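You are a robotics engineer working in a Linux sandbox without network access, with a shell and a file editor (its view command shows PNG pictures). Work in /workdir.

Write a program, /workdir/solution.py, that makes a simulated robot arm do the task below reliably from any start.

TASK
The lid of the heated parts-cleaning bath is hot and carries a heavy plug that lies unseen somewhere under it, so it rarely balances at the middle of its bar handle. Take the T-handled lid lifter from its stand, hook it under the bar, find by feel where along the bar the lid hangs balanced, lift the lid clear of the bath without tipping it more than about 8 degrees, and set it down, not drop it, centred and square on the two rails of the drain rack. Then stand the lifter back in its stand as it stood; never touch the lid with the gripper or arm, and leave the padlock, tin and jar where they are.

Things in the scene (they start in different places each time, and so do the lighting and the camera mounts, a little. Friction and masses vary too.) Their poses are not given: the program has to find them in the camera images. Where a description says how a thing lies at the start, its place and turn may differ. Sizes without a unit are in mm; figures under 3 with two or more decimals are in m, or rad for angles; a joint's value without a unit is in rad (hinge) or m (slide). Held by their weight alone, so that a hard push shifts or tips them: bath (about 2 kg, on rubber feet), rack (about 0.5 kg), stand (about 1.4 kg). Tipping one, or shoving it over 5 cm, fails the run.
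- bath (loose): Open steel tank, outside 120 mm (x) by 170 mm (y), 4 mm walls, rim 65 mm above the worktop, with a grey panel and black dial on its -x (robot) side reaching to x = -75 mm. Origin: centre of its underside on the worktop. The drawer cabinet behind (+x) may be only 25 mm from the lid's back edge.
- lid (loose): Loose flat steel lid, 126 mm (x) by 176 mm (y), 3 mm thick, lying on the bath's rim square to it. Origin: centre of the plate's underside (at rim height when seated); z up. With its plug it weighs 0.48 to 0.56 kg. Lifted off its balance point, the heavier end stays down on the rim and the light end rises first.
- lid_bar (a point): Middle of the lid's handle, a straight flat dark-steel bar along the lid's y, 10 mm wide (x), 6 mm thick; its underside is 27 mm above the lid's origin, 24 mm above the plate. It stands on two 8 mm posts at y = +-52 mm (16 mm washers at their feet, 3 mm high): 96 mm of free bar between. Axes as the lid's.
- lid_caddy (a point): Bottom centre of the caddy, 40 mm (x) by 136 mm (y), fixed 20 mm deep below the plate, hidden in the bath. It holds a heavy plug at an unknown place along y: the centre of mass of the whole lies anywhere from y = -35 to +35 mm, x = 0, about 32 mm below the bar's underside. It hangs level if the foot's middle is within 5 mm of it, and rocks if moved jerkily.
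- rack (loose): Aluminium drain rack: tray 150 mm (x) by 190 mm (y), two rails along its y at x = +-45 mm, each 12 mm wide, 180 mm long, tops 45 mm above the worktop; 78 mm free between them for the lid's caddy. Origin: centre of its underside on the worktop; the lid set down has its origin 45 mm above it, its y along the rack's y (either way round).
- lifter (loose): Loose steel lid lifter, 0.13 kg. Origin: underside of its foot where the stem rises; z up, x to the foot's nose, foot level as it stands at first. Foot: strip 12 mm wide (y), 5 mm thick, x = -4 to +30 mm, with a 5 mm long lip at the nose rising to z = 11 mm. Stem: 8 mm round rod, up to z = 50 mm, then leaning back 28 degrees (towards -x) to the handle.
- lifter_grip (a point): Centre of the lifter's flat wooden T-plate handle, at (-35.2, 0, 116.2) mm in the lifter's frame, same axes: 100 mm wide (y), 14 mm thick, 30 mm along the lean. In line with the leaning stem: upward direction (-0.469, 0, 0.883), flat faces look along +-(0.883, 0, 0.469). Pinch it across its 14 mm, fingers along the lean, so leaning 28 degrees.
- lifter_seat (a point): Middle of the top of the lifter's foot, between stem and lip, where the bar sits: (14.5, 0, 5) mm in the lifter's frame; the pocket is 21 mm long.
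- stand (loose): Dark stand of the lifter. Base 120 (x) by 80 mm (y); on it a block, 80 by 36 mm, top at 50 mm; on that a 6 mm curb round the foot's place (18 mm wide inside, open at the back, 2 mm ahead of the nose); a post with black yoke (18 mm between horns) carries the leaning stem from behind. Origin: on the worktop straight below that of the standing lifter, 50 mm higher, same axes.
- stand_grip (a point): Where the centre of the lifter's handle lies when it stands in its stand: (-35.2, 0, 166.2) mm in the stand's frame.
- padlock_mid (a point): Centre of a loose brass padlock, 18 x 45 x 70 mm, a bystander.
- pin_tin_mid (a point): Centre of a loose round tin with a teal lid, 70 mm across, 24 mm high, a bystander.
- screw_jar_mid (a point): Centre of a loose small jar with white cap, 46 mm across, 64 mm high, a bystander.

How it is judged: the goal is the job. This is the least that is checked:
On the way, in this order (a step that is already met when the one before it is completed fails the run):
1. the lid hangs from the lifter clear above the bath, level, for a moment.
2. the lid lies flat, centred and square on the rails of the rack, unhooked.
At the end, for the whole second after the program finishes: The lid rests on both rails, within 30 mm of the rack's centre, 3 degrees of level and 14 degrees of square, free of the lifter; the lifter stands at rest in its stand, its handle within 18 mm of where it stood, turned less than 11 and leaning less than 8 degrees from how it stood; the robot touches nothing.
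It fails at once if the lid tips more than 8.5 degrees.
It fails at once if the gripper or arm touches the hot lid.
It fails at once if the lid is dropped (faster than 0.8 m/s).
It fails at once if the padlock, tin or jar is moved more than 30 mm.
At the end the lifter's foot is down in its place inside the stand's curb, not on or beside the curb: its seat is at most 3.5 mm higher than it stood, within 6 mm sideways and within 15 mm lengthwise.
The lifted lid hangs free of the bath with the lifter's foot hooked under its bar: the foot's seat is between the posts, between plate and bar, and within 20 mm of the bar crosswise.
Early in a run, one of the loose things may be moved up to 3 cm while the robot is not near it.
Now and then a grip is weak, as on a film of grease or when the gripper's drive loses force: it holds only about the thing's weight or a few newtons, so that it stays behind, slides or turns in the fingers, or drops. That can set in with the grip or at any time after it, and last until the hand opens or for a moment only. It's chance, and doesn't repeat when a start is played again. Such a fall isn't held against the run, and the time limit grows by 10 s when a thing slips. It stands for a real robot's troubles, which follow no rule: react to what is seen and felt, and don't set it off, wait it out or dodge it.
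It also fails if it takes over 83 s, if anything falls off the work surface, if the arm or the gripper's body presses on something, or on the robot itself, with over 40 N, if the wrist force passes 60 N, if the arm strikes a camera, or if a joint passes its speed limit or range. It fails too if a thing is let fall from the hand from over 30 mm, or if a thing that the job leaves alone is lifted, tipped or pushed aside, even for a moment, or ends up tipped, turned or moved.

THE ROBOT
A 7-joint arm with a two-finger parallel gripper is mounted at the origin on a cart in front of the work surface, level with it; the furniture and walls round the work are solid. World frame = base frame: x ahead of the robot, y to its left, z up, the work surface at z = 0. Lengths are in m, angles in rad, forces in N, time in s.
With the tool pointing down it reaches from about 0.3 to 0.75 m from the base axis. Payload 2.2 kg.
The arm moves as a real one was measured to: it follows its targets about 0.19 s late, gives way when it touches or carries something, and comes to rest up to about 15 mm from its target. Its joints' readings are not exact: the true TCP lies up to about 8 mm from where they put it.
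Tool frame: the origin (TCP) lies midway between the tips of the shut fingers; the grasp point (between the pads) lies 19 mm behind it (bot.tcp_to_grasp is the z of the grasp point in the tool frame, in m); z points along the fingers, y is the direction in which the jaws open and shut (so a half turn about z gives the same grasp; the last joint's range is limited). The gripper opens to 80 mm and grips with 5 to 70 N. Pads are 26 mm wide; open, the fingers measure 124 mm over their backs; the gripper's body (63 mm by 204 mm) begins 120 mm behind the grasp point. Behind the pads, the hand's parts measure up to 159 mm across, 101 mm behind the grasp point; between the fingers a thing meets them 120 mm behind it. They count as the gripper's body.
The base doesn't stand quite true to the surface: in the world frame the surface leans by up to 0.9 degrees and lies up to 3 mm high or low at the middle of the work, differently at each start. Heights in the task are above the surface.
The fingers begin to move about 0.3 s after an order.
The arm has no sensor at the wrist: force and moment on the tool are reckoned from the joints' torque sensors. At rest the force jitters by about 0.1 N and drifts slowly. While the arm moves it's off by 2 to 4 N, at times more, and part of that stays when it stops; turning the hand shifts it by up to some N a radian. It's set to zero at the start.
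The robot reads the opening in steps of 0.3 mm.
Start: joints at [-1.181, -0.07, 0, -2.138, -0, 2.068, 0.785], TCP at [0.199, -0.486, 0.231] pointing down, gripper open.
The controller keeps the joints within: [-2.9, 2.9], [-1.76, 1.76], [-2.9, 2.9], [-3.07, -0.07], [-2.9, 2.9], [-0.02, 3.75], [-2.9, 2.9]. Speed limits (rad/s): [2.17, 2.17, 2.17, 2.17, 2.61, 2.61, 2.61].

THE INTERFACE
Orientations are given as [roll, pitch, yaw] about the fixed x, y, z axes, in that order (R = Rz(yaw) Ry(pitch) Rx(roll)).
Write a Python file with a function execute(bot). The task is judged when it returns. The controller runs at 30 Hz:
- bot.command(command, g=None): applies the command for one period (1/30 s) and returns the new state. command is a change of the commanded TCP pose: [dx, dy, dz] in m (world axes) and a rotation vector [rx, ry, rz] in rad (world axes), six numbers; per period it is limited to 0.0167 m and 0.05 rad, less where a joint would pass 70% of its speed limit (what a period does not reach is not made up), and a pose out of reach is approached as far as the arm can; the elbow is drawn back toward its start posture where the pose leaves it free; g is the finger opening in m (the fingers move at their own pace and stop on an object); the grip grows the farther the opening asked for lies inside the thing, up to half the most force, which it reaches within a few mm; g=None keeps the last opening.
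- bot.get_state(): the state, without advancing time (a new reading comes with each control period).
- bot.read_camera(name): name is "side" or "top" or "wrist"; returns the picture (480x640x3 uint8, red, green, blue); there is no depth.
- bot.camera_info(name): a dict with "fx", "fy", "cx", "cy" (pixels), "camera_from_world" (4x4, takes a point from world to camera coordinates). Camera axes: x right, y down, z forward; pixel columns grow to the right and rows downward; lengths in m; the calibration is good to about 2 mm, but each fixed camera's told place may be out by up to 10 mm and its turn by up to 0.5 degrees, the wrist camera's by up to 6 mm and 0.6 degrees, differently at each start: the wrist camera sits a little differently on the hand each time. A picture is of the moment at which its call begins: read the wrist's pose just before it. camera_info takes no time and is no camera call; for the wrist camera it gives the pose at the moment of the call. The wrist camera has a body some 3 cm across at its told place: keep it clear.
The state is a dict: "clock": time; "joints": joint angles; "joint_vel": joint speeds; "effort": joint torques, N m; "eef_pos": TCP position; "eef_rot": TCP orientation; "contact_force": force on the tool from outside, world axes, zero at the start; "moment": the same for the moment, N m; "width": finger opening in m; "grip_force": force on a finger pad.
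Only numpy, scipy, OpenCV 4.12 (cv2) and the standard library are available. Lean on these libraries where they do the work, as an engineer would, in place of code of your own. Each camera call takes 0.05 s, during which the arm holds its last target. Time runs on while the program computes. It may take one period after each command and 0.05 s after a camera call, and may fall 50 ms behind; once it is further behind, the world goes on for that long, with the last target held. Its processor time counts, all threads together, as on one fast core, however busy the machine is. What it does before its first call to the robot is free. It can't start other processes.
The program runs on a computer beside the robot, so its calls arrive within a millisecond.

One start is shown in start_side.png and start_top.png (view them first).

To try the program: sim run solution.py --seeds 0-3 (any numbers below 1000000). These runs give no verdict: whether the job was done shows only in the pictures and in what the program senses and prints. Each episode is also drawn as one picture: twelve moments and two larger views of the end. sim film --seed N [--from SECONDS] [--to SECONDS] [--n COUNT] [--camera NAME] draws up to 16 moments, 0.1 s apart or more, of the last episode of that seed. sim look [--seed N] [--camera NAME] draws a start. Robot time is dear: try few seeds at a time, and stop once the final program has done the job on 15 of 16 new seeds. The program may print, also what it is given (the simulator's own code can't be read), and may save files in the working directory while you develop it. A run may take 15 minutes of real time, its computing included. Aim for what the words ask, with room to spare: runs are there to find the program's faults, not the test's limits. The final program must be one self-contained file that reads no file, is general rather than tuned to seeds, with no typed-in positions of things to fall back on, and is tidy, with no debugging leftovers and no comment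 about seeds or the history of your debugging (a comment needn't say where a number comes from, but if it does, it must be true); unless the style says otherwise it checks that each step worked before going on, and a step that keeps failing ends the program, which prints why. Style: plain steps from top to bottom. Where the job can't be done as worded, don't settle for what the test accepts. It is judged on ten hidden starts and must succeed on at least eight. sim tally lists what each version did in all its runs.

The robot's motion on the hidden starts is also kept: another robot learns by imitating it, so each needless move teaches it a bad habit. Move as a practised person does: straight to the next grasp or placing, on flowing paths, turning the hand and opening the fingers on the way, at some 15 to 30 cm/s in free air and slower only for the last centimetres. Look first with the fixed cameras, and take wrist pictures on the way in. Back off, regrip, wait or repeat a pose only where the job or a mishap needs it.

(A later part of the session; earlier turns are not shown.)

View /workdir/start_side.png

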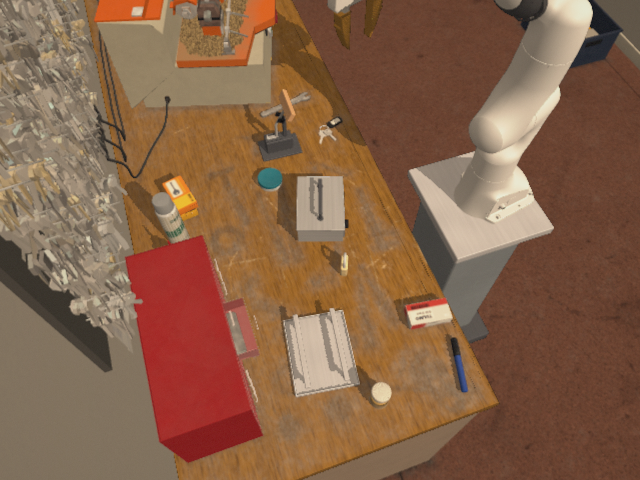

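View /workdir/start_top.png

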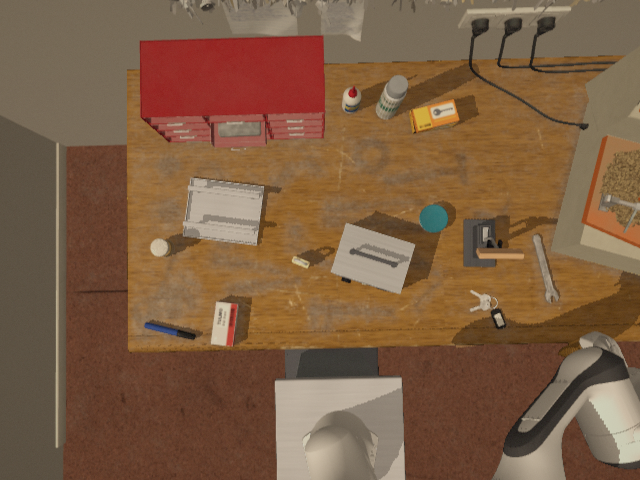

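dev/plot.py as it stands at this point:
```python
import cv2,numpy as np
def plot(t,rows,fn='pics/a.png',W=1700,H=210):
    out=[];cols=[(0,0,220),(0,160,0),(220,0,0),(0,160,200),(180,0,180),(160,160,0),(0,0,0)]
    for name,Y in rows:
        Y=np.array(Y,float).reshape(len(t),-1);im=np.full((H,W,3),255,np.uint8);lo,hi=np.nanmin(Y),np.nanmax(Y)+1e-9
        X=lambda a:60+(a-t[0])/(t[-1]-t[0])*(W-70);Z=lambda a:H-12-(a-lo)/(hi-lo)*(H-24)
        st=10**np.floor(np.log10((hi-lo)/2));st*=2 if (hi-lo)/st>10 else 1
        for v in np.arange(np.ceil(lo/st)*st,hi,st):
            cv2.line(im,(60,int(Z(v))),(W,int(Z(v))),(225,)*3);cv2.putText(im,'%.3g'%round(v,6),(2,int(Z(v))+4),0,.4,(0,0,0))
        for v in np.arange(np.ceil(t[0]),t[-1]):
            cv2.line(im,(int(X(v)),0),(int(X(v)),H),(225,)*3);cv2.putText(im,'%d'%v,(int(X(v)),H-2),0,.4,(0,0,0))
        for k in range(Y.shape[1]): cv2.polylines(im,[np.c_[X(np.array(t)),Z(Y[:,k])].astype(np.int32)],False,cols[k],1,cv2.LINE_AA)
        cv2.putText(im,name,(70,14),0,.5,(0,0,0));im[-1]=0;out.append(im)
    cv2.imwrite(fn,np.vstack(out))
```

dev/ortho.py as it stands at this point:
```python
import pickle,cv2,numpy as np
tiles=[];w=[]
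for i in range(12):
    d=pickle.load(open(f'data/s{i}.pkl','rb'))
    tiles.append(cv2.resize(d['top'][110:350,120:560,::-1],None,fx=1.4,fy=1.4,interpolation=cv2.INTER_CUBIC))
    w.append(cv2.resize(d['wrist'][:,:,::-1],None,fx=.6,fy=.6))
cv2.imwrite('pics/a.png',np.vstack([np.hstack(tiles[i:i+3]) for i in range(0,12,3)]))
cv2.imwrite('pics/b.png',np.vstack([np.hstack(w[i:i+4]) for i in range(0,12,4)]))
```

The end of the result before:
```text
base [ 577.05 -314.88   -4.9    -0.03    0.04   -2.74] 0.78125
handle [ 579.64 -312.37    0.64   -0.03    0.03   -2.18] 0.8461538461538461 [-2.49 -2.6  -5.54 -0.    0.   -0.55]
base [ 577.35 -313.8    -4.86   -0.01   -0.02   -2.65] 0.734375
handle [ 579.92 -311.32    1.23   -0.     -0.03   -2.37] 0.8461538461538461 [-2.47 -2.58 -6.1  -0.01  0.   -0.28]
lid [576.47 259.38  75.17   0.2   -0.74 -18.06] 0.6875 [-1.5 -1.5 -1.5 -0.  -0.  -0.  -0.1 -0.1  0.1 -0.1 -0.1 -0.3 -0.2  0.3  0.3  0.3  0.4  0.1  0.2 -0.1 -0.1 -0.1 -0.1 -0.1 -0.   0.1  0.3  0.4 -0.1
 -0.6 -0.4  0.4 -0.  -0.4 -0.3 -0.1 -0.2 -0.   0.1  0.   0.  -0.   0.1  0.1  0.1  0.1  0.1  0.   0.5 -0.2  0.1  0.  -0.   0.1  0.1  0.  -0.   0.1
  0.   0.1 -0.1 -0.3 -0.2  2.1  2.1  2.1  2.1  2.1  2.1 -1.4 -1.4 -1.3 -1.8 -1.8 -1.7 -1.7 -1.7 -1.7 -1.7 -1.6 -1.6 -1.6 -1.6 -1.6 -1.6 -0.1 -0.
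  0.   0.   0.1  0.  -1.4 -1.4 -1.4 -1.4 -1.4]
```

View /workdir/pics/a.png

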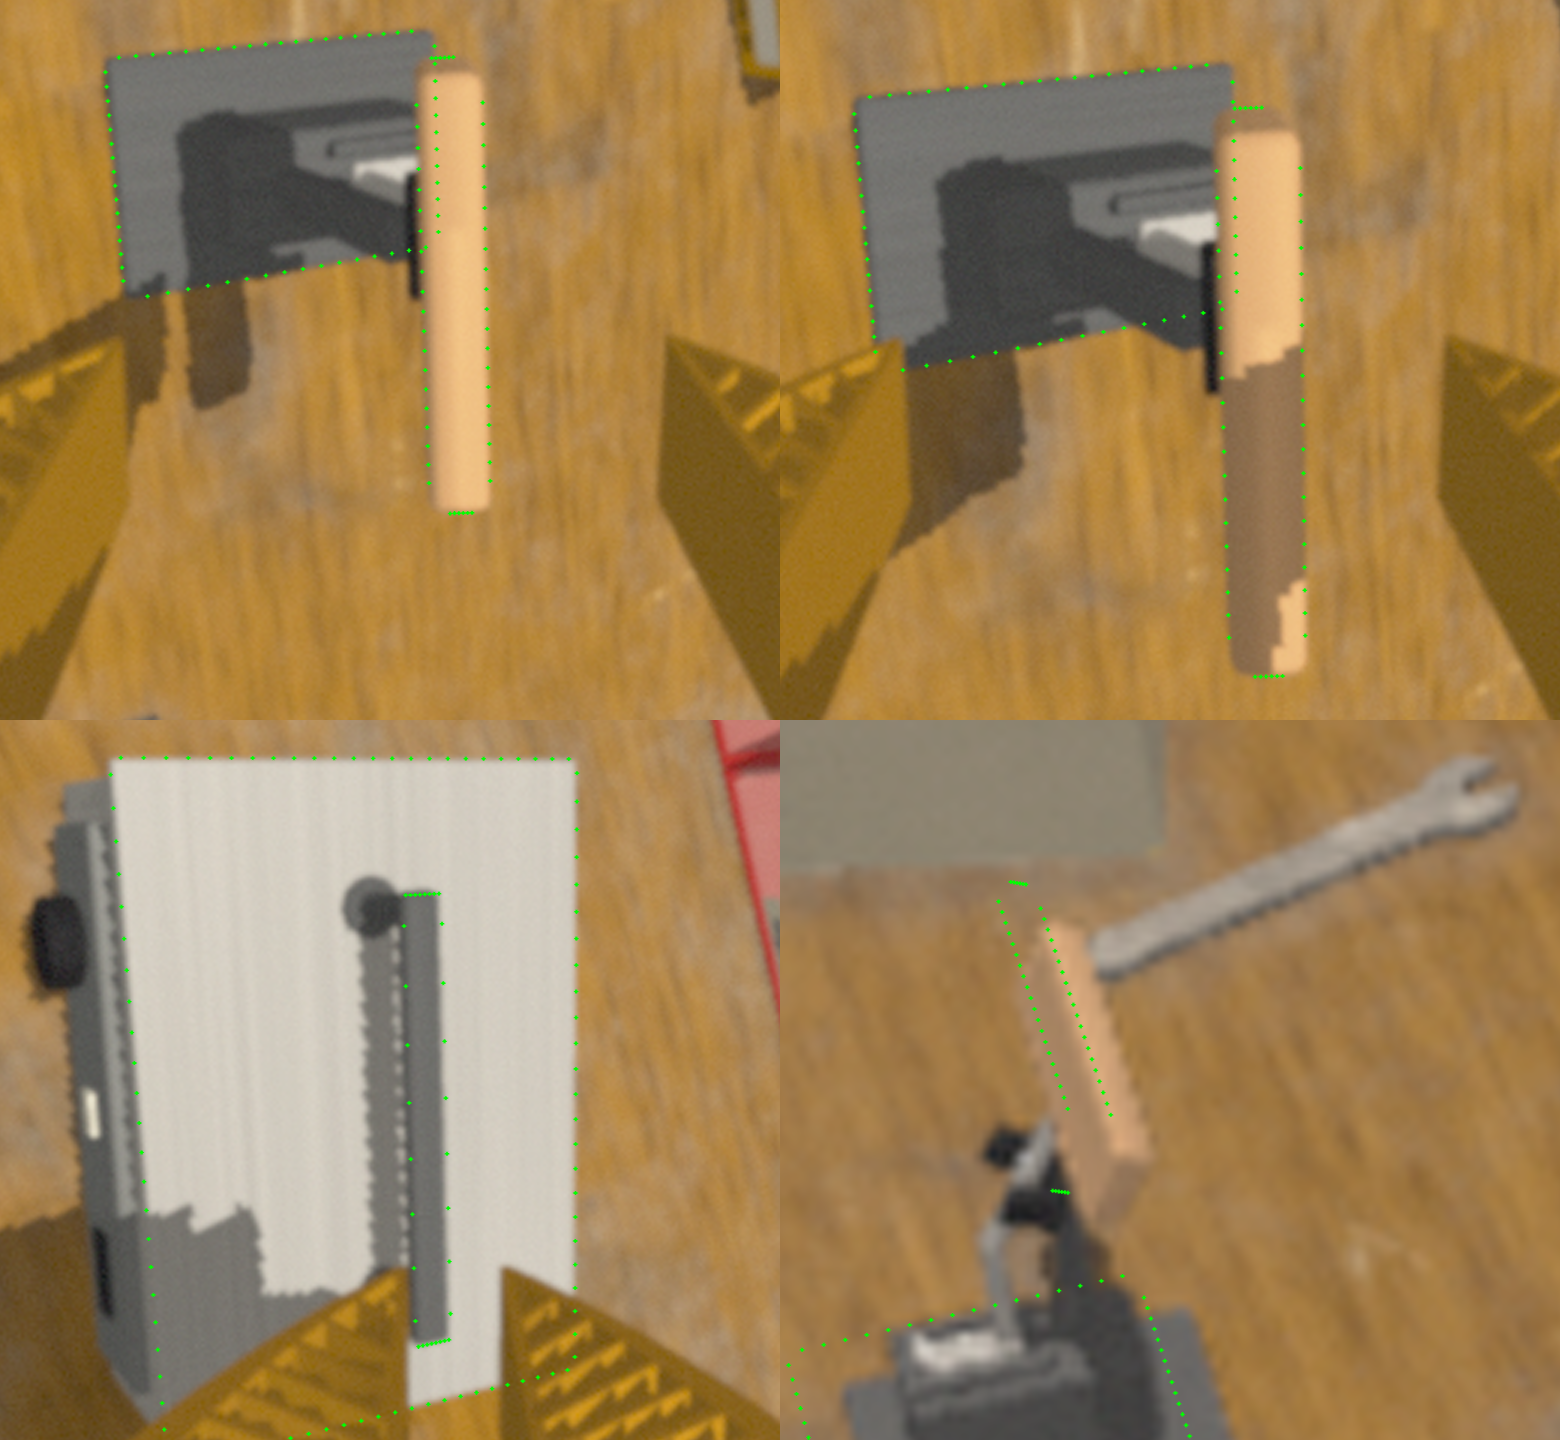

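```bash
cd /workdir; cat > dev/arm.py <<'E'
PERIOD = 1 / 30
class Arm:
    def __init__(self, bot):
        self.bot = bot
        self.state = bot.get_state()
        self.tcp = tcp_pose(self.state)
        self.aim = self.tcp.copy()
        self.velocity = np.zeros(6)
        self.trail = [np.r_[self.state["clock"], np.zeros(6)]]
        self.integral = np.zeros(6)
        self.trim = np.zeros(6)
        self.opening = None

    def tick(self):
        step = self.velocity * PERIOD
        trail = np.array(self.trail)
        then = self.state["clock"] - np.array([0.12, 0.17, 0.21, 0.26])
        lag = trail[-1, 1:] - [np.interp(then, trail[:, 0], column).mean() for column in trail.T[1:]]
        error = gap(self.aim, self.tcp) - lag
        self.integral += 4.5 * PERIOD * error
        trim = self.integral + 0.6 * error
        self.aim = nudged(self.aim, step)
        self.state = self.bot.command(step + trim - self.trim, self.opening)
        self.trim = trim
        self.tcp = tcp_pose(self.state)
        now = self.state["clock"]
        self.trail = self.trail[-30:] + [np.r_[now - PERIOD + 1e-4, trail[-1, 1:]], np.r_[now, trail[-1, 1:] + step]]

    def glide(self, goal, speed=0.25, blend=0.0, ramp=0.35, turn=1.3):
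        scale = np.repeat((speed, turn), 3)
        while True:
            way = gap(goal, self.aim)
            left = np.linalg.norm(way / scale)
            if left < 1e-3 or (np.linalg.norm(way[:3]) < blend and np.linalg.norm(way[3:]) < 6*blend):
                break
            change = (way / left * min(1, np.sqrt(1.6 * left / ramp), left / PERIOD) - self.velocity) / scale
            limit = max(1, np.linalg.norm(self.velocity / scale)) * PERIOD / ramp
            self.velocity += change * scale * min(1, limit / (np.linalg.norm(change) + 1e-9))
            self.tick()
        if not blend:
            self.velocity[:] = 0

    def hold(self, seconds):
        self.velocity[:] = 0
        for _ in range(round(seconds / PERIOD)):
            self.tick()

    def settle(self, within=1.0, patience=1.2):
        for _ in range(round(patience / PERIOD)):
            if np.linalg.norm(gap(self.aim, self.tcp)[:3]) < within * MM:
                return True
            self.hold(PERIOD)
        return False

def nudged(T, step):
    moved = pose(turn=step[3:]) @ T
    moved[:3, 3] = T[:3, 3] + step[:3]
    return moved
E
cat > dev/rec.py <<'E'

class Rec:
    def __init__(s,b): s.b=b;s.log=[];s.pics=[];s.tcp_to_grasp=b.tcp_to_grasp;s.arm=None
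    def get_state(s): return s.b.get_state()
    def camera_info(s,n): return s.b.camera_info(n)
    def command(s,c,g=None):
        st=s.b.command(c,g);s.log.append((s.arm.aim.copy() if s.arm else None,st,np.array(c)));return st
    def read_camera(s,n):
        st=s.b.get_state();i=s.b.camera_info(n);im=s.b.read_camera(n);s.pics.append((n,st,i,im));return im
_execute=execute
_Arm=Arm
class Arm(_Arm):
    def __init__(s,bot): super().__init__(bot);bot.arm=s
def execute(bot):
    import pickle,time,traceback,os,glob
    r=Rec(bot)
    try: _execute(r)
    except Exception: traceback.print_exc(file=__import__('sys').stdout)
    n=len(glob.glob('/workdir/data/run*.pkl'));f=f'/workdir/data/run{n}_{int(abs(r.pics[0][2]["camera_from_world"][0][3])*1e6)%1000}.pkl'
    print('saved',f,'t=%.1f'%bot.get_state()['clock']);pickle.dump((r.log,r.pics),open(f,'wb'))
E
cat dev/vis.py dev/arm.py > dev/ex2.py; cat >> dev/ex2.py <<'E'
def execute(bot):
    arm=Arm(bot);pr=lambda T:(gap(T,np.eye(4))/np.repeat((MM,DEG),3)).round(1)
    M=np.eye(4)
    def look(n='wrist'):
        i=bot.camera_info(n);return View(bot.read_camera(n),i,M if n=='wrist' else np.eye(4))
    look('top');v=look();T0=arm.tcp;m=fingers(arm.state['width'])
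    T=v.search(m,T0,(7,7,7,0,0,0),(1,.7,1.4,1,1,1));T,q=v.fit(m,T,(8,8,8,.6,.6,.6),T0,(3,2,2))
    M=v.from_world@T@inv(T0)@inv(v.from_world)
    GR=HANDLE@np.array([[0,1,0,0],[1,0,0,0],[0,0,-1,-.0189],[0,0,0,1.]])
    S=pose((.574,-.304,.05),(0,0,-.07));H=handle_edges(HANDLE)
    arm.glide(S@GR@pose((0,0,-.11)),blend=.02)
    v=look();S=v.search(H,S,(30,30,0,0,0,6),(1.5,2,1,1,1,3));S,q=v.fit(H,S,(50,50,20,.2,.2,20));print(pr(S),q)
    arm.opening=.045
    arm.glide(S@GR@pose((0,0,-.04)),.12,blend=.012)
    v=look();S=v.search(H,S,(6,6,6,0,0,0),(1,1,2,1,1,3));S,q=v.fit(H,S,(50,50,20,.2,.2,20));print(pr(S),q)
    arm.glide(S@GR,.08);arm.settle()
    v=look();S,q=v.fit(H,S,(50,50,20,.2,.2,20));print(pr(S),q)
    arm.opening=0;arm.hold(1.);look();look('top');look('side');print(arm.state['width'],arm.state['grip_force'])
    arm.glide(pose((0,0,.03))@S@GR,.1,blend=.01)
    arm.glide(pose((.015,0,.09))@S@GR,.2,blend=.02);look()
    L=pose((.576,.256,.065),(0,0,-.349));m=rect_edges(63,88,3,24,.5)
    at=lambda x,y,z:L@pose((x*MM,y*MM,z*MM))@GR
    arm.glide(at(-45,0,65),blend=.02)
    v=look();L=v.search(m,L,(30,30,0,0,0,6),(2,2,1,1,1,2));L,q=v.fit(m,L,(50,50,20,1,1,20));print(pr(L),q)
    arm.glide(at(-45,0,25),.1,blend=.006)
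    v=look();L,q=v.fit(m,L,(50,50,20,1,1,20));print(pr(L),q)
    arm.glide(at(-43,0,9.5),.06);arm.settle()
    v=look();L,q=v.fit(m,L,(50,50,20,1,1,20));print(pr(L),q)
    arm.glide(at(-14.5,0,9.5),.06);arm.settle();look();look('side')
    for y in (0,20):
        arm.glide(at(-14.5,y,17),.04);arm.settle()
        for z in (20,23,26):
            arm.glide(at(-14.5,y,z),.015);arm.hold(.3);v=look();T,q=v.fit(m,L,(50,50,20,10,10,20));print(y,z,pr(inv(L)@T),q,arm.state['contact_force'])
        look('side')
        arm.glide(at(-14.5,y,17),.03)
    arm.hold(.3);look()
E
cat dev/rec.py >> dev/ex2.py; sim run dev/ex2.py --seeds 0
cat > dev/pl.py <<'E'
import pickle,cv2,numpy as np,sys,glob
from plot import plot
from scipy.spatial.transform import Rotation as R
log,pics=pickle.load(open(glob.glob(f'data/run{sys.argv[1]}_*')[0] if '_' not in sys.argv[1] else f'data/run{sys.argv[1]}.pkl','rb'))
if len(sys.argv)>2: log=[l for l in log if float(sys.argv[2])<l[1]['clock']<float(sys.argv[3])]
g=lambda k:np.array([l[1][k] for l in log]);t=g('clock');ref=np.array([l[0][:3,3] for l in log])
re=np.array([(R.from_euler('xyz',l[1]['eef_rot'])*R.from_matrix(log[max(0,i-6)][0][:3,:3]).inv()).as_rotvec() for i,l in enumerate(log)])
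rd=np.array([np.interp(t-.19,t,ref[:,k]) for k in range(3)]).T;P=g('eef_pos')
plot(t,[('z',np.c_[P[:,2],ref[:,2]]),('speed',np.linalg.norm(np.gradient(P,t,axis=0),axis=1)),('err mm',np.clip((P-rd)*1e3,-6,6)),('rot err',np.clip(np.degrees(re),-1.5,1.5)),('F',g('contact_force')),('w mm, grip',np.c_[g('width')*1e3,g('grip_force')]),('q',g('joints'))])
E
python3 dev/pl.py 0
cat > dev/sheet.py <<'E'
import pickle,cv2,numpy as np,sys,glob
log,pics=pickle.load(open(glob.glob(f'data/run{sys.argv[1]}_*')[0] if '_' not in sys.argv[1] else f'data/run{sys.argv[1]}.pkl','rb'))
print([(i,p[0][0],round(p[1]['clock'],1)) for i,p in enumerate(pics)])
t=[]
for i in map(int,sys.argv[2:]):
    im=cv2.resize(pics[i][3][40:460,140:490,::-1],None,fx=1.7,fy=1.7,interpolation=cv2.INTER_CUBIC);cv2.putText(im,'%d %.1f'%(i,pics[i][1]['clock']),(5,25),0,.8,(255,255,255),2);t.append(im)
while len(t)%3:t.append(t[0]*0)
cv2.imwrite('pics/b.png',np.vstack([np.hstack(t[i:i+3]) for i in range(0,len(t),3)]))
E
python3 dev/sheet.py 0 4 5 8 11 12 16
```

View /workdir/pics/a.png

View /workdir/pics/b.png

```text
seed 0: ran (27.14 s, 0.12 s of it while the program computed)
  peaks (forces smoothed over 0.04 s; joint_speed as a share of its limit): {'wrist_N': 6.38, 'joint_speed': 0.45}
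  printed:
    [ 578.1 -310.5   52.3   -0.    -0.    -2.2] 0.9038461538461539
    [ 579.5 -311.4   51.2   -0.    -0.    -2.2] 0.9615384615384616
    [ 579.6 -310.3   51.8    0.    -0.    -2.3] 0.9230769230769231
    0.012105 34.99899208545685
    [ 5.756e+02  2.586e+02  7.400e+01 -4.000e-01 -4.000e-01 -1.800e+01] 0.8958333333333334
    [ 5.765e+02  2.603e+02  7.570e+01  1.000e-01 -5.000e-01 -1.820e+01] 0.5833333333333334
    [ 5.763e+02  2.606e+02  7.590e+01  2.000e-01 -5.000e-01 -1.810e+01] 0.5520833333333334
    0 20 [-0.1 -0.5  1.   0.1  0.4 -0. ] 0.59375 [-3.84267233 -6.11664128 -4.62997337]
    0 23 [ 1.8  0.2 -7.4 -0.6 -4.3 -0.5] 0.6770833333333334 [-4.32125688 -6.30379867 -7.98487217]
    0 26 [ 0.7 -0.3  6.9 -4.   0.3  0.5] 0.5729166666666666 [-3.93496115 -7.03043101 -8.95480052]
    20 20 [-2.2 -2.3  1.1  0.   0.2 -1. ] 0.59375 [-2.73968887 -5.36187647 -4.25377928]
    20 23 [-3.  -2.5  0.6 -0.2 -0.1 -1. ] 0.5833333333333334 [-2.9473861  -5.76989775 -7.35356389]
    20 26 [-3.2 -0.9  5.2  3.1 -0.  -1. ] 0.59375 [-3.29815722 -6.69474769 -8.48623716]
    saved /workdir/data/run0_852.pkl t=25.7
seed 0 drawn, picture: /workdir/pics/film_14_0.png
1 run
[(0, 't', 0.0), (1, 'w', 0.1), (2, 'w', 2.7), (3, 'w', 3.4), (4, 'w', 5.5), (5, 'w', 6.6), (6, 't', 6.6), (7, 's', 6.7), (8, 'w', 7.5), (9, 'w', 10.1), (10, 'w', 11.0), (11, 'w', 13.1), (12, 'w', 15.2), (13, 's', 15.2), (14, 'w', 17.1), (15, 'w', 18.1), (16, 'w', 19.0), (17, 's', 19.0), (18, 'w', 22.7), (19, 'w', 23.6), (20, 'w', 24.6), (21, 's', 24.6), (22, 'w', 25.7)]
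```

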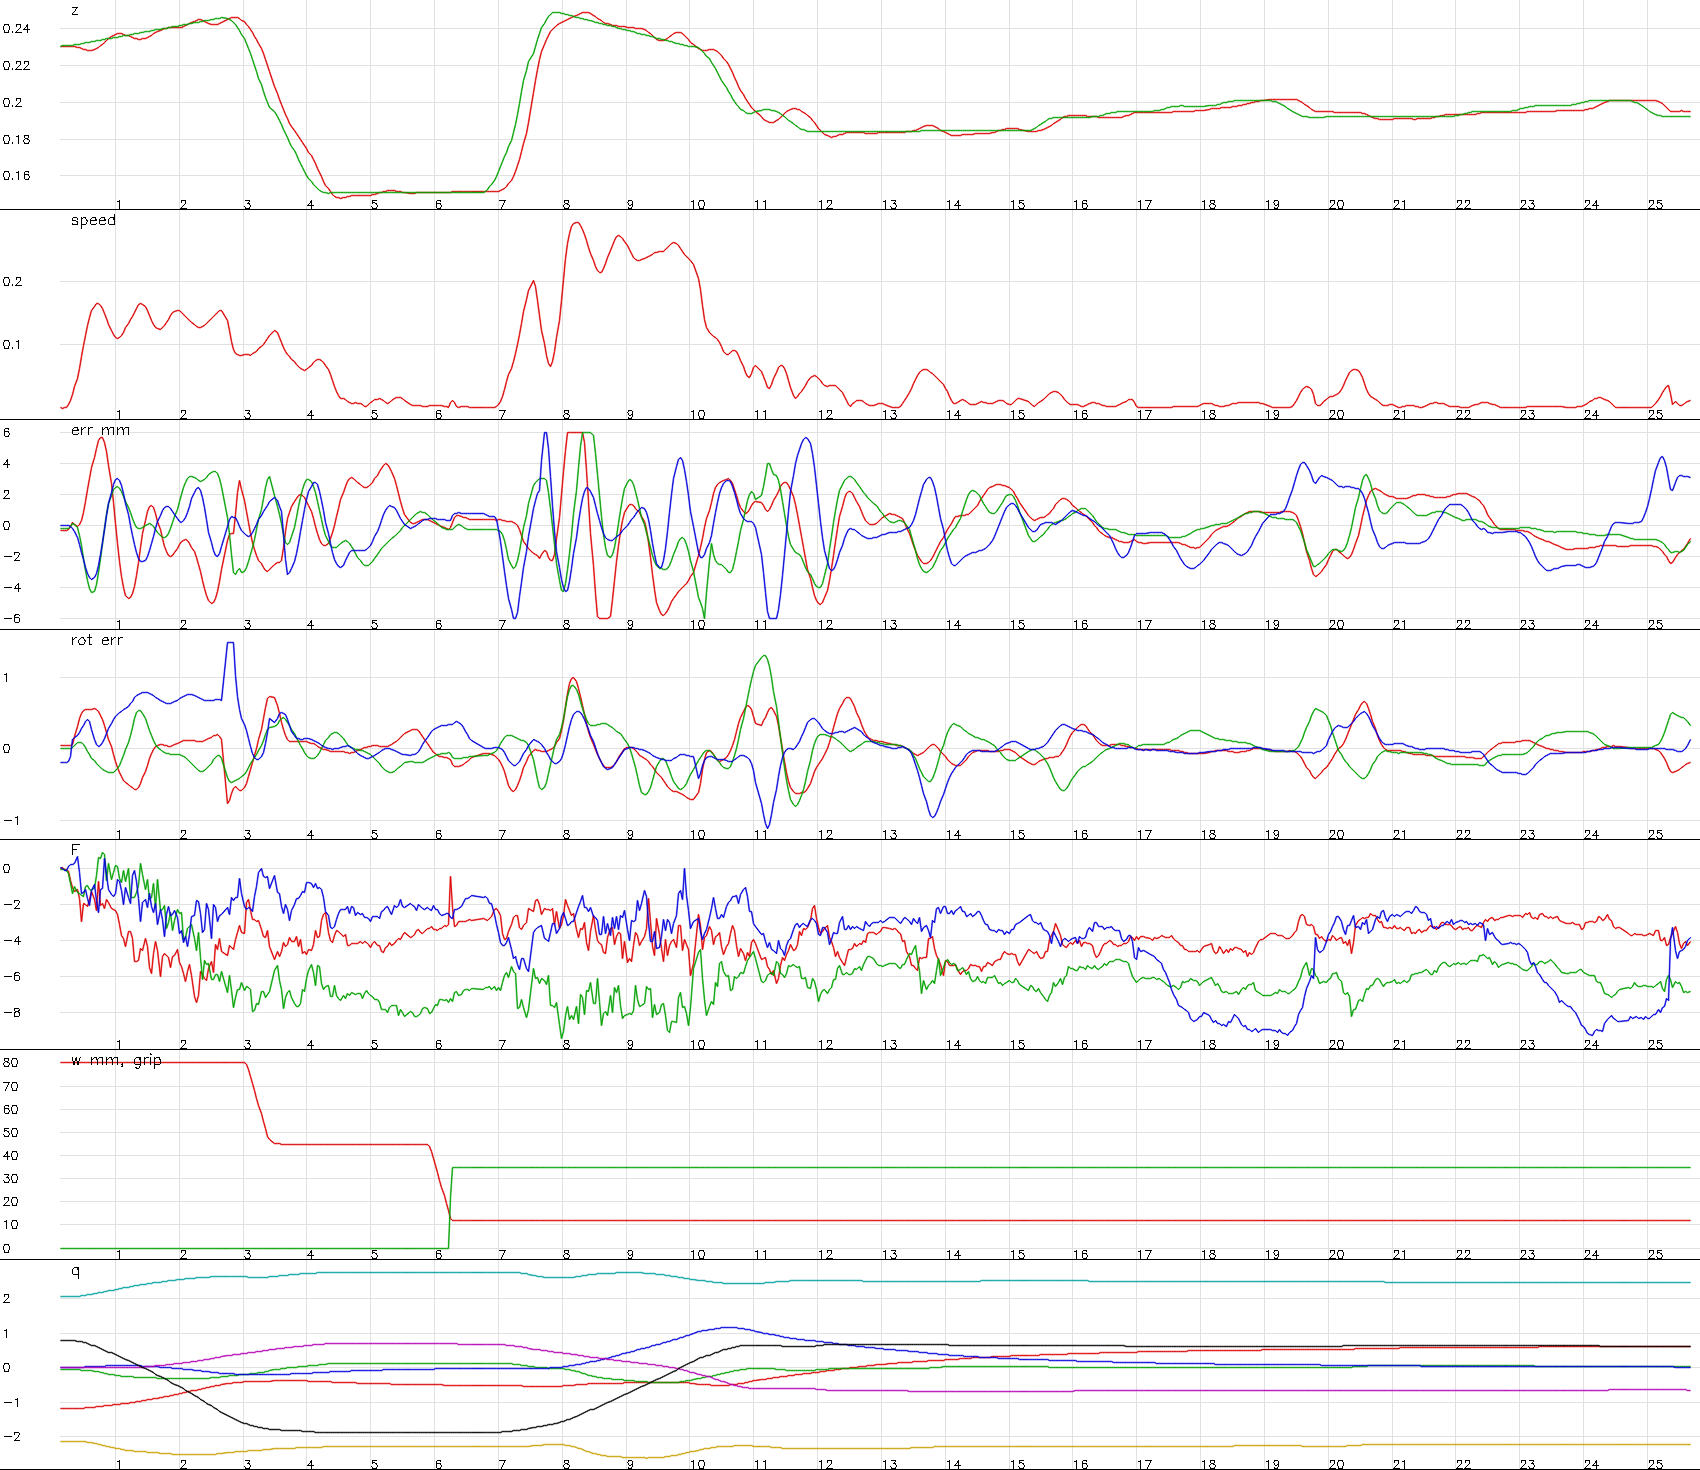

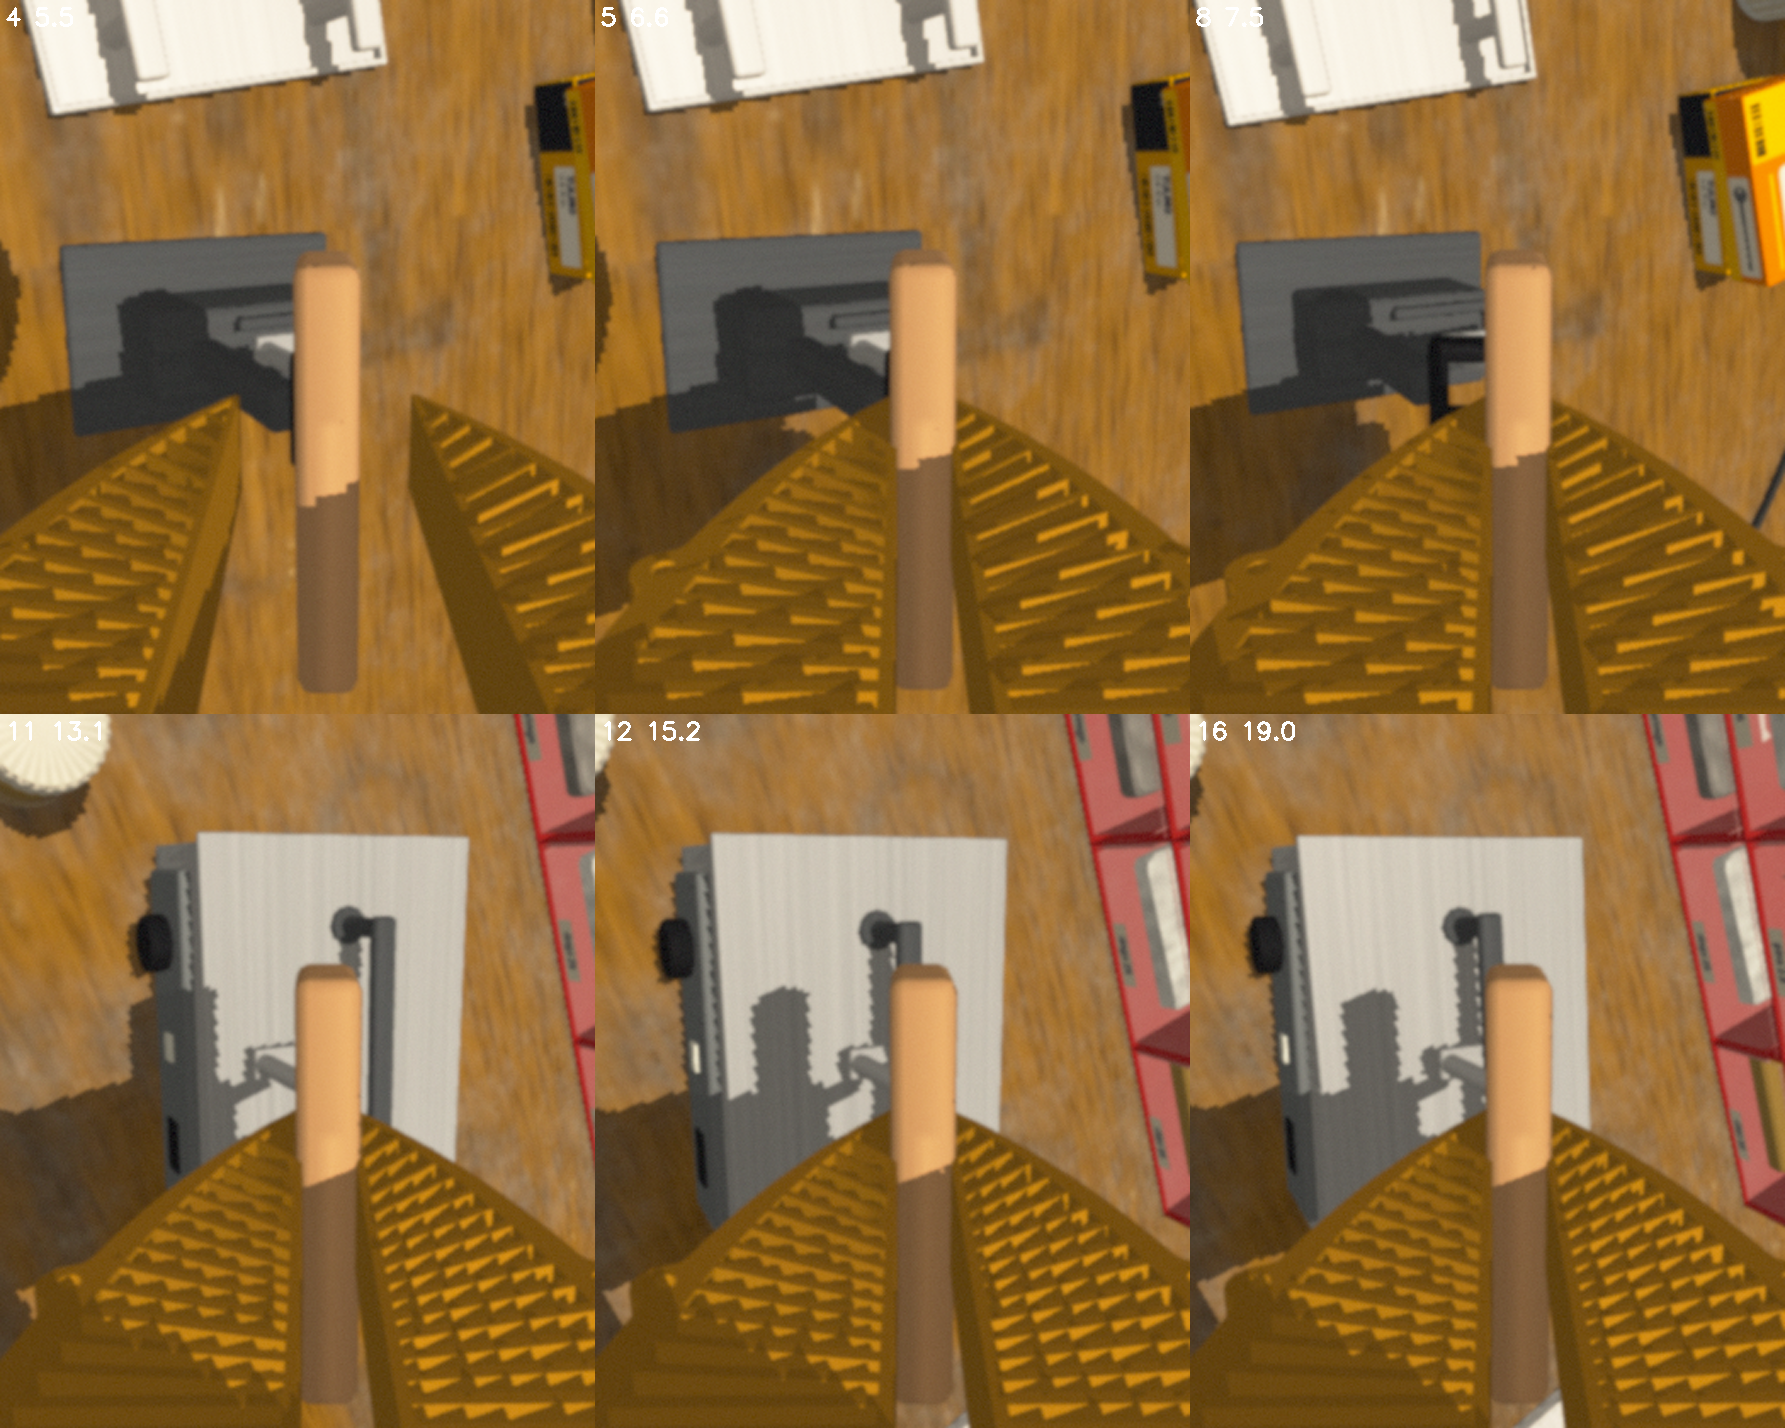

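```bash
cd /workdir; cat > dev/id2.py <<'E'
import pickle,numpy as np,glob,kin,cv2
from plot import plot
from scipy.spatial.transform import Rotation as R
np.set_printoptions(precision=4,suppress=True,linewidth=160)
def load(which):
    if which=='ex1':
        log,_=pickle.load(open('data/ex1.pkl','rb'));C=[l[0] for l in log]
    else:
        log,p=pickle.load(open(glob.glob(f'data/run{which}_*')[0],'rb'));s=p[0][1]
        T=np.eye(4);T[:3,:3]=R.from_euler('xyz',s['eef_rot']).as_matrix();T[:3,3]=s['eef_pos'];C=[]
        for l in log:
            T=T.copy();T[:3,3]+=l[2][:3];T[:3,:3]=R.from_rotvec(l[2][3:]).as_matrix()@T[:3,:3];C.append(T)
    g=lambda k:np.array([l[1][k] for l in log]);t=g('clock');q=g('joints');qd=g('joint_vel')
    qa=np.array([np.interp(t+.19,t,q[:,k]) for k in range(7)]).T;qt=[]
    for x,G in zip(qa,C):
        for i in range(3):
            T=kin.fk(x,.3123);e=np.r_[G[:3,3]-T[:3,3],R.from_matrix(G[:3,:3]@T[:3,:3].T).as_rotvec()];x=x+np.linalg.pinv(kin.jac(x,.3123))@e
        qt.append(x)
    return t,q,qd,np.array(qt),g('contact_force')
if __name__=='__main__':
  for w,fn in(('ex1','a'),('0','b')):
    t,q,qd,qt,F=load(w);rows=[]
    for j in range(7):
        e=np.interp(t-.19,t,qt[:,j])-q[:,j];v=qd[:,j];a=np.gradient(v,t);m=abs(v)>.01
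        A=np.c_[np.sign(v),v,a,np.ones(len(v))];x=np.linalg.lstsq(A[m],e[m],rcond=None)[0];print(w,j,x,np.std((e-A@x)[m]).round(4))
        rows.append((f'j{j+1} err mrad, qd*100',np.c_[np.clip(e*1e3,-30,30),np.clip(v*100,-10,10)]))
    plot(t,rows,f'pics/{fn}.png')
E
python3 dev/id2.py
```

View /workdir/pics/b.png

```text
ex1 0 [ 0.0055  0.0236 -0.0093 -0.0069] 0.0075
ex1 1 [ 0.014   0.0887 -0.0039 -0.0011] 0.0049
ex1 2 [-0.0023  0.0178 -0.0095  0.0034] 0.0072
ex1 3 [ 0.0171  0.0625 -0.0093  0.0001] 0.0058
ex1 4 [ 0.0243 -0.0173 -0.0056  0.0008] 0.0038
ex1 5 [ 0.0236 -0.0034 -0.0058 -0.0029] 0.0023
ex1 6 [ 0.0254  0.002  -0.006  -0.0004] 0.0068
0 0 [ 0.0012  0.0226 -0.0057 -0.0016] 0.0074
0 1 [ 0.0125  0.0893 -0.0044 -0.0059] 0.0073
0 2 [-0.0004  0.0183 -0.008   0.0023] 0.0059
0 3 [ 0.0138  0.0755 -0.0075  0.0045] 0.0093
0 4 [ 0.0222 -0.0038 -0.0054  0.0001] 0.0056
0 5 [ 0.0193  0.0116 -0.0068 -0.0035] 0.0058
0 6 [ 0.0239  0.0042 -0.0049  0.0012] 0.0086
```

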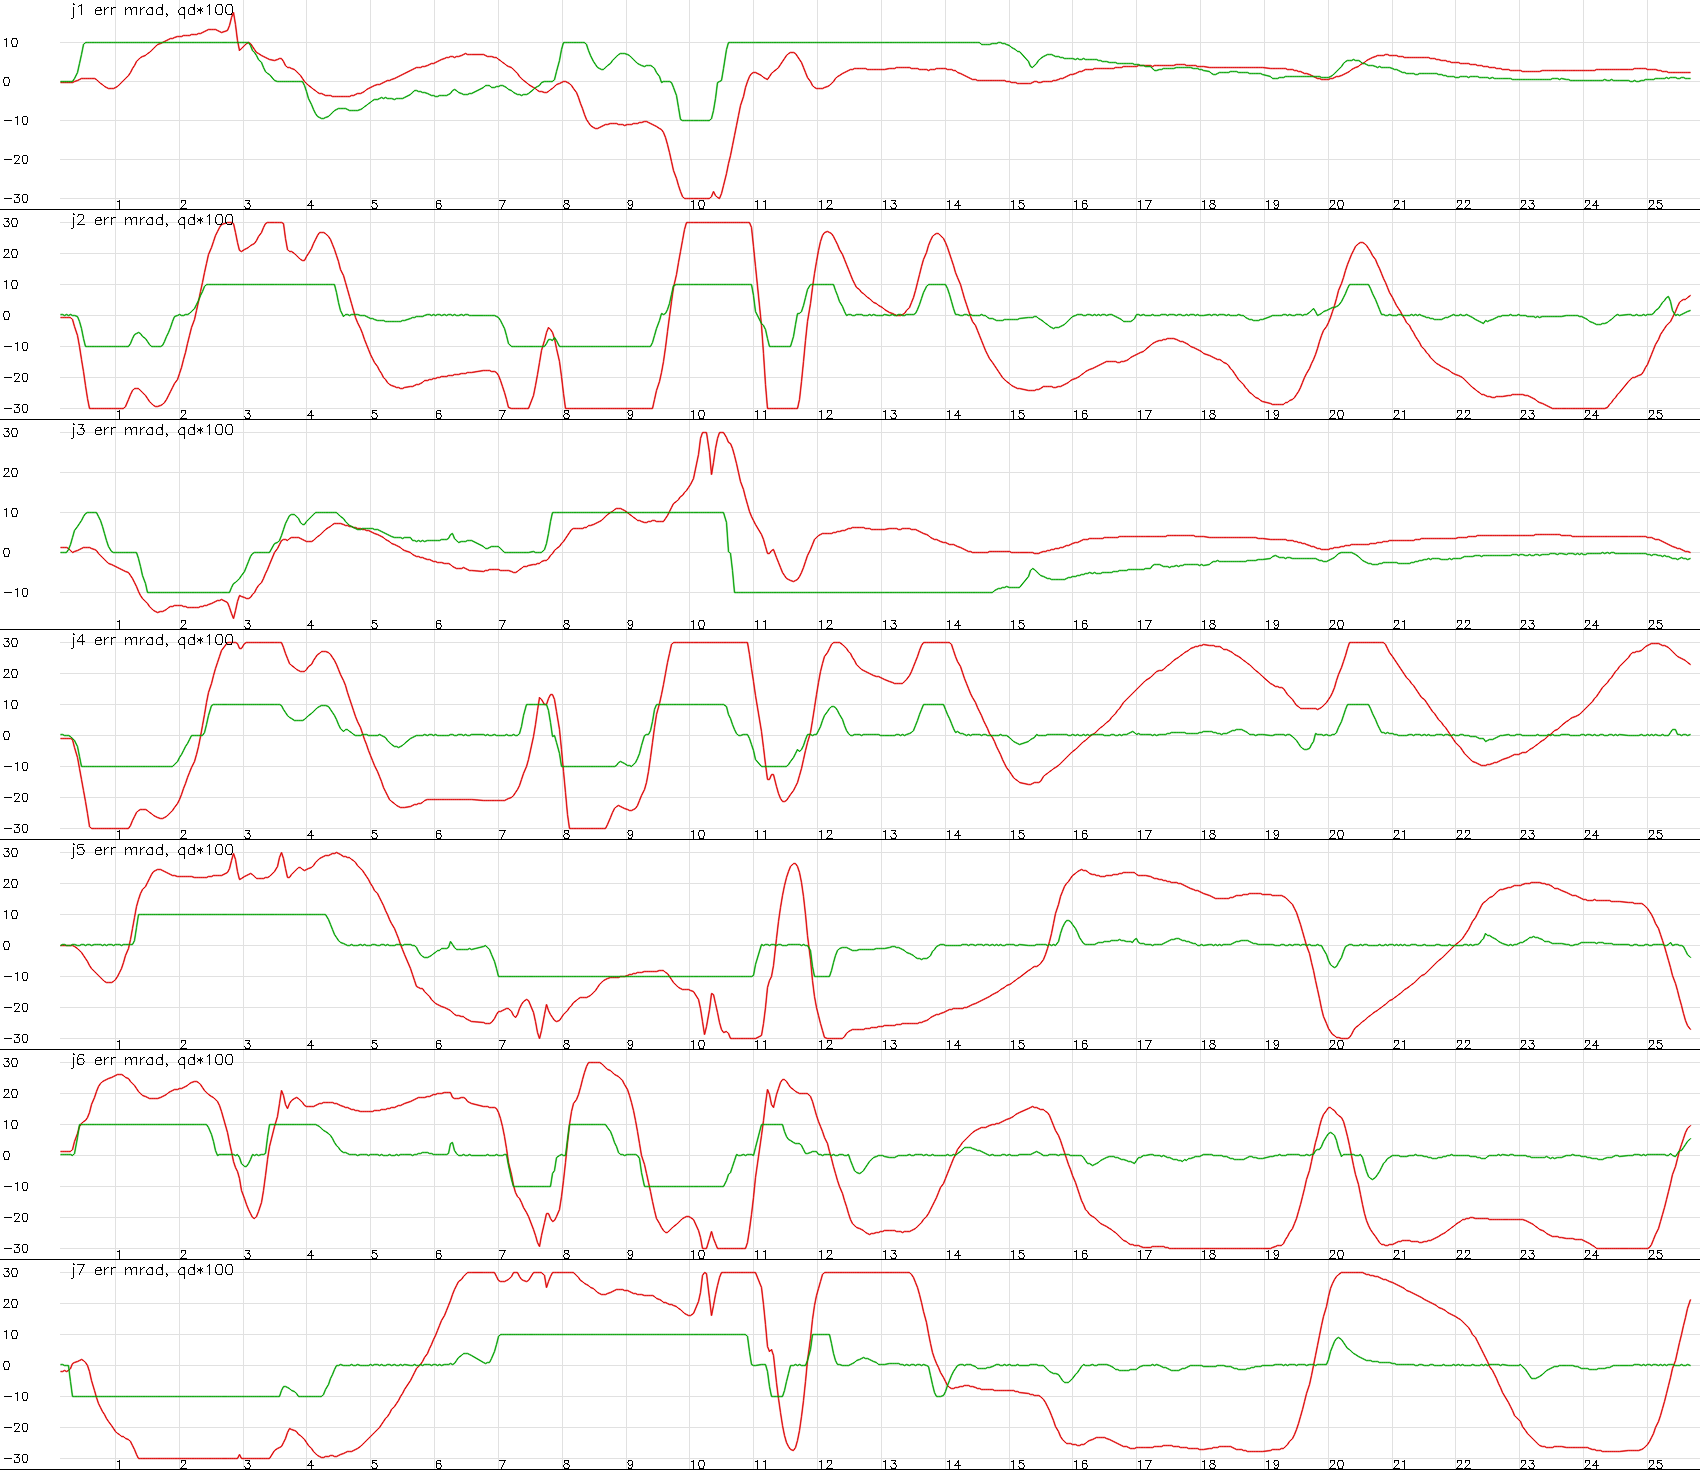

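```bash
cd /workdir; cat >> dev/kin.py <<'E'
MS=[4.97,0.647,3.229,3.588,1.226,1.667,0.736]
CS=np.array([(0.0039,0.0021,-0.0476),(-0.0031,-0.0287,0.0035),(0.0275,0.0393,-0.0665),(-0.0532,0.1044,0.0275),(-0.012,0.0411,-0.0384),(0.0601,-0.0141,-0.0105),(0.0105,-0.0043,0.0616)])
def mass(q,mh=1.0):
    T,Ts=fk(q,L,True);Z=np.array([t[:3,2] for t in Ts]);O=np.array([t[:3,3] for t in Ts]);M=np.zeros((7,7))
    for i,m,c,I in [(i,MS[i],CS[i],[.02,.01,.02,.02,.02,.004,.005][i]) for i in range(7)]+[(6,mh,np.array([0,0,.16]),.003)]:
        p=Ts[i][:3,:3]@c+O[i];J=np.cross(Z,p-O).T;J[:,i+1:]=0;W=Z.T.copy();W[:,i+1:]=0;M+=m*J.T@J+I*W.T@W
    return M
E
cat > dev/id3.py <<'E'
from id2 import *
from scipy.optimize import least_squares
def cmds(which):
    t,q,qd,qt,F=load(which);return t,q,qd,[kin.fk(x,.3123) for x in qt]
def ik(q,G,gain):
    for i in range(2):
        T=kin.fk(q,.3123);e=np.r_[G[:3,3]-T[:3,3],R.from_matrix(G[:3,:3]@T[:3,:3].T).as_rotvec()];J=kin.jac(q,.3123);P=np.linalg.pinv(J)
        q=q+P@e+(gain if i==0 else 0)*(np.eye(7)-P@J)@(kin.q0-q)
    return q
if __name__=='__main__':
  D=[cmds('ex1'),cmds('0')]
  for gain in (.01,.012,.013,.014,.015,.016,.02):
    o=[]
    for t,q,qd,C in D:
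        x=kin.q0.copy();X=[]
        for G in C: x=ik(x,G,gain);X.append(x)
        X=np.array(X);o.append(np.std(np.array([np.interp(t-.15,t,X[:,k]) for k in range(7)]).T-q,0))
    print(gain,*o)
E
python3 dev/id3.py
```

```text
0.01 [0.4086 0.0371 0.4024 0.0239 0.0557 0.0173 0.041 ] [0.5172 0.1205 0.5126 0.0297 0.1995 0.0618 0.1362]
0.012 [0.3824 0.031  0.377  0.024  0.0434 0.0163 0.0355] [0.4987 0.1078 0.4938 0.0292 0.1786 0.0574 0.122 ]
0.013 [0.3729 0.0291 0.3679 0.0241 0.039  0.0161 0.0338] [0.4911 0.1021 0.4861 0.029  0.1691 0.0555 0.1156]
0.014 [0.3654 0.0278 0.3606 0.0242 0.0356 0.0161 0.0328] [0.4841 0.0967 0.4791 0.0288 0.16   0.0538 0.1096]
0.015 [0.3595 0.0269 0.3549 0.0243 0.033  0.0162 0.0322] [0.4775 0.0916 0.4726 0.0287 0.1514 0.0522 0.1041]
0.016 [0.355  0.0264 0.3504 0.0244 0.0312 0.0163 0.032 ] [0.4712 0.0868 0.4664 0.0286 0.1432 0.0506 0.0988]
0.02 [0.3455 0.0268 0.3412 0.0247 0.0305 0.0172 0.0339] [0.319  0.0455 0.3199 0.0279 0.0798 0.0354 0.0563]
```

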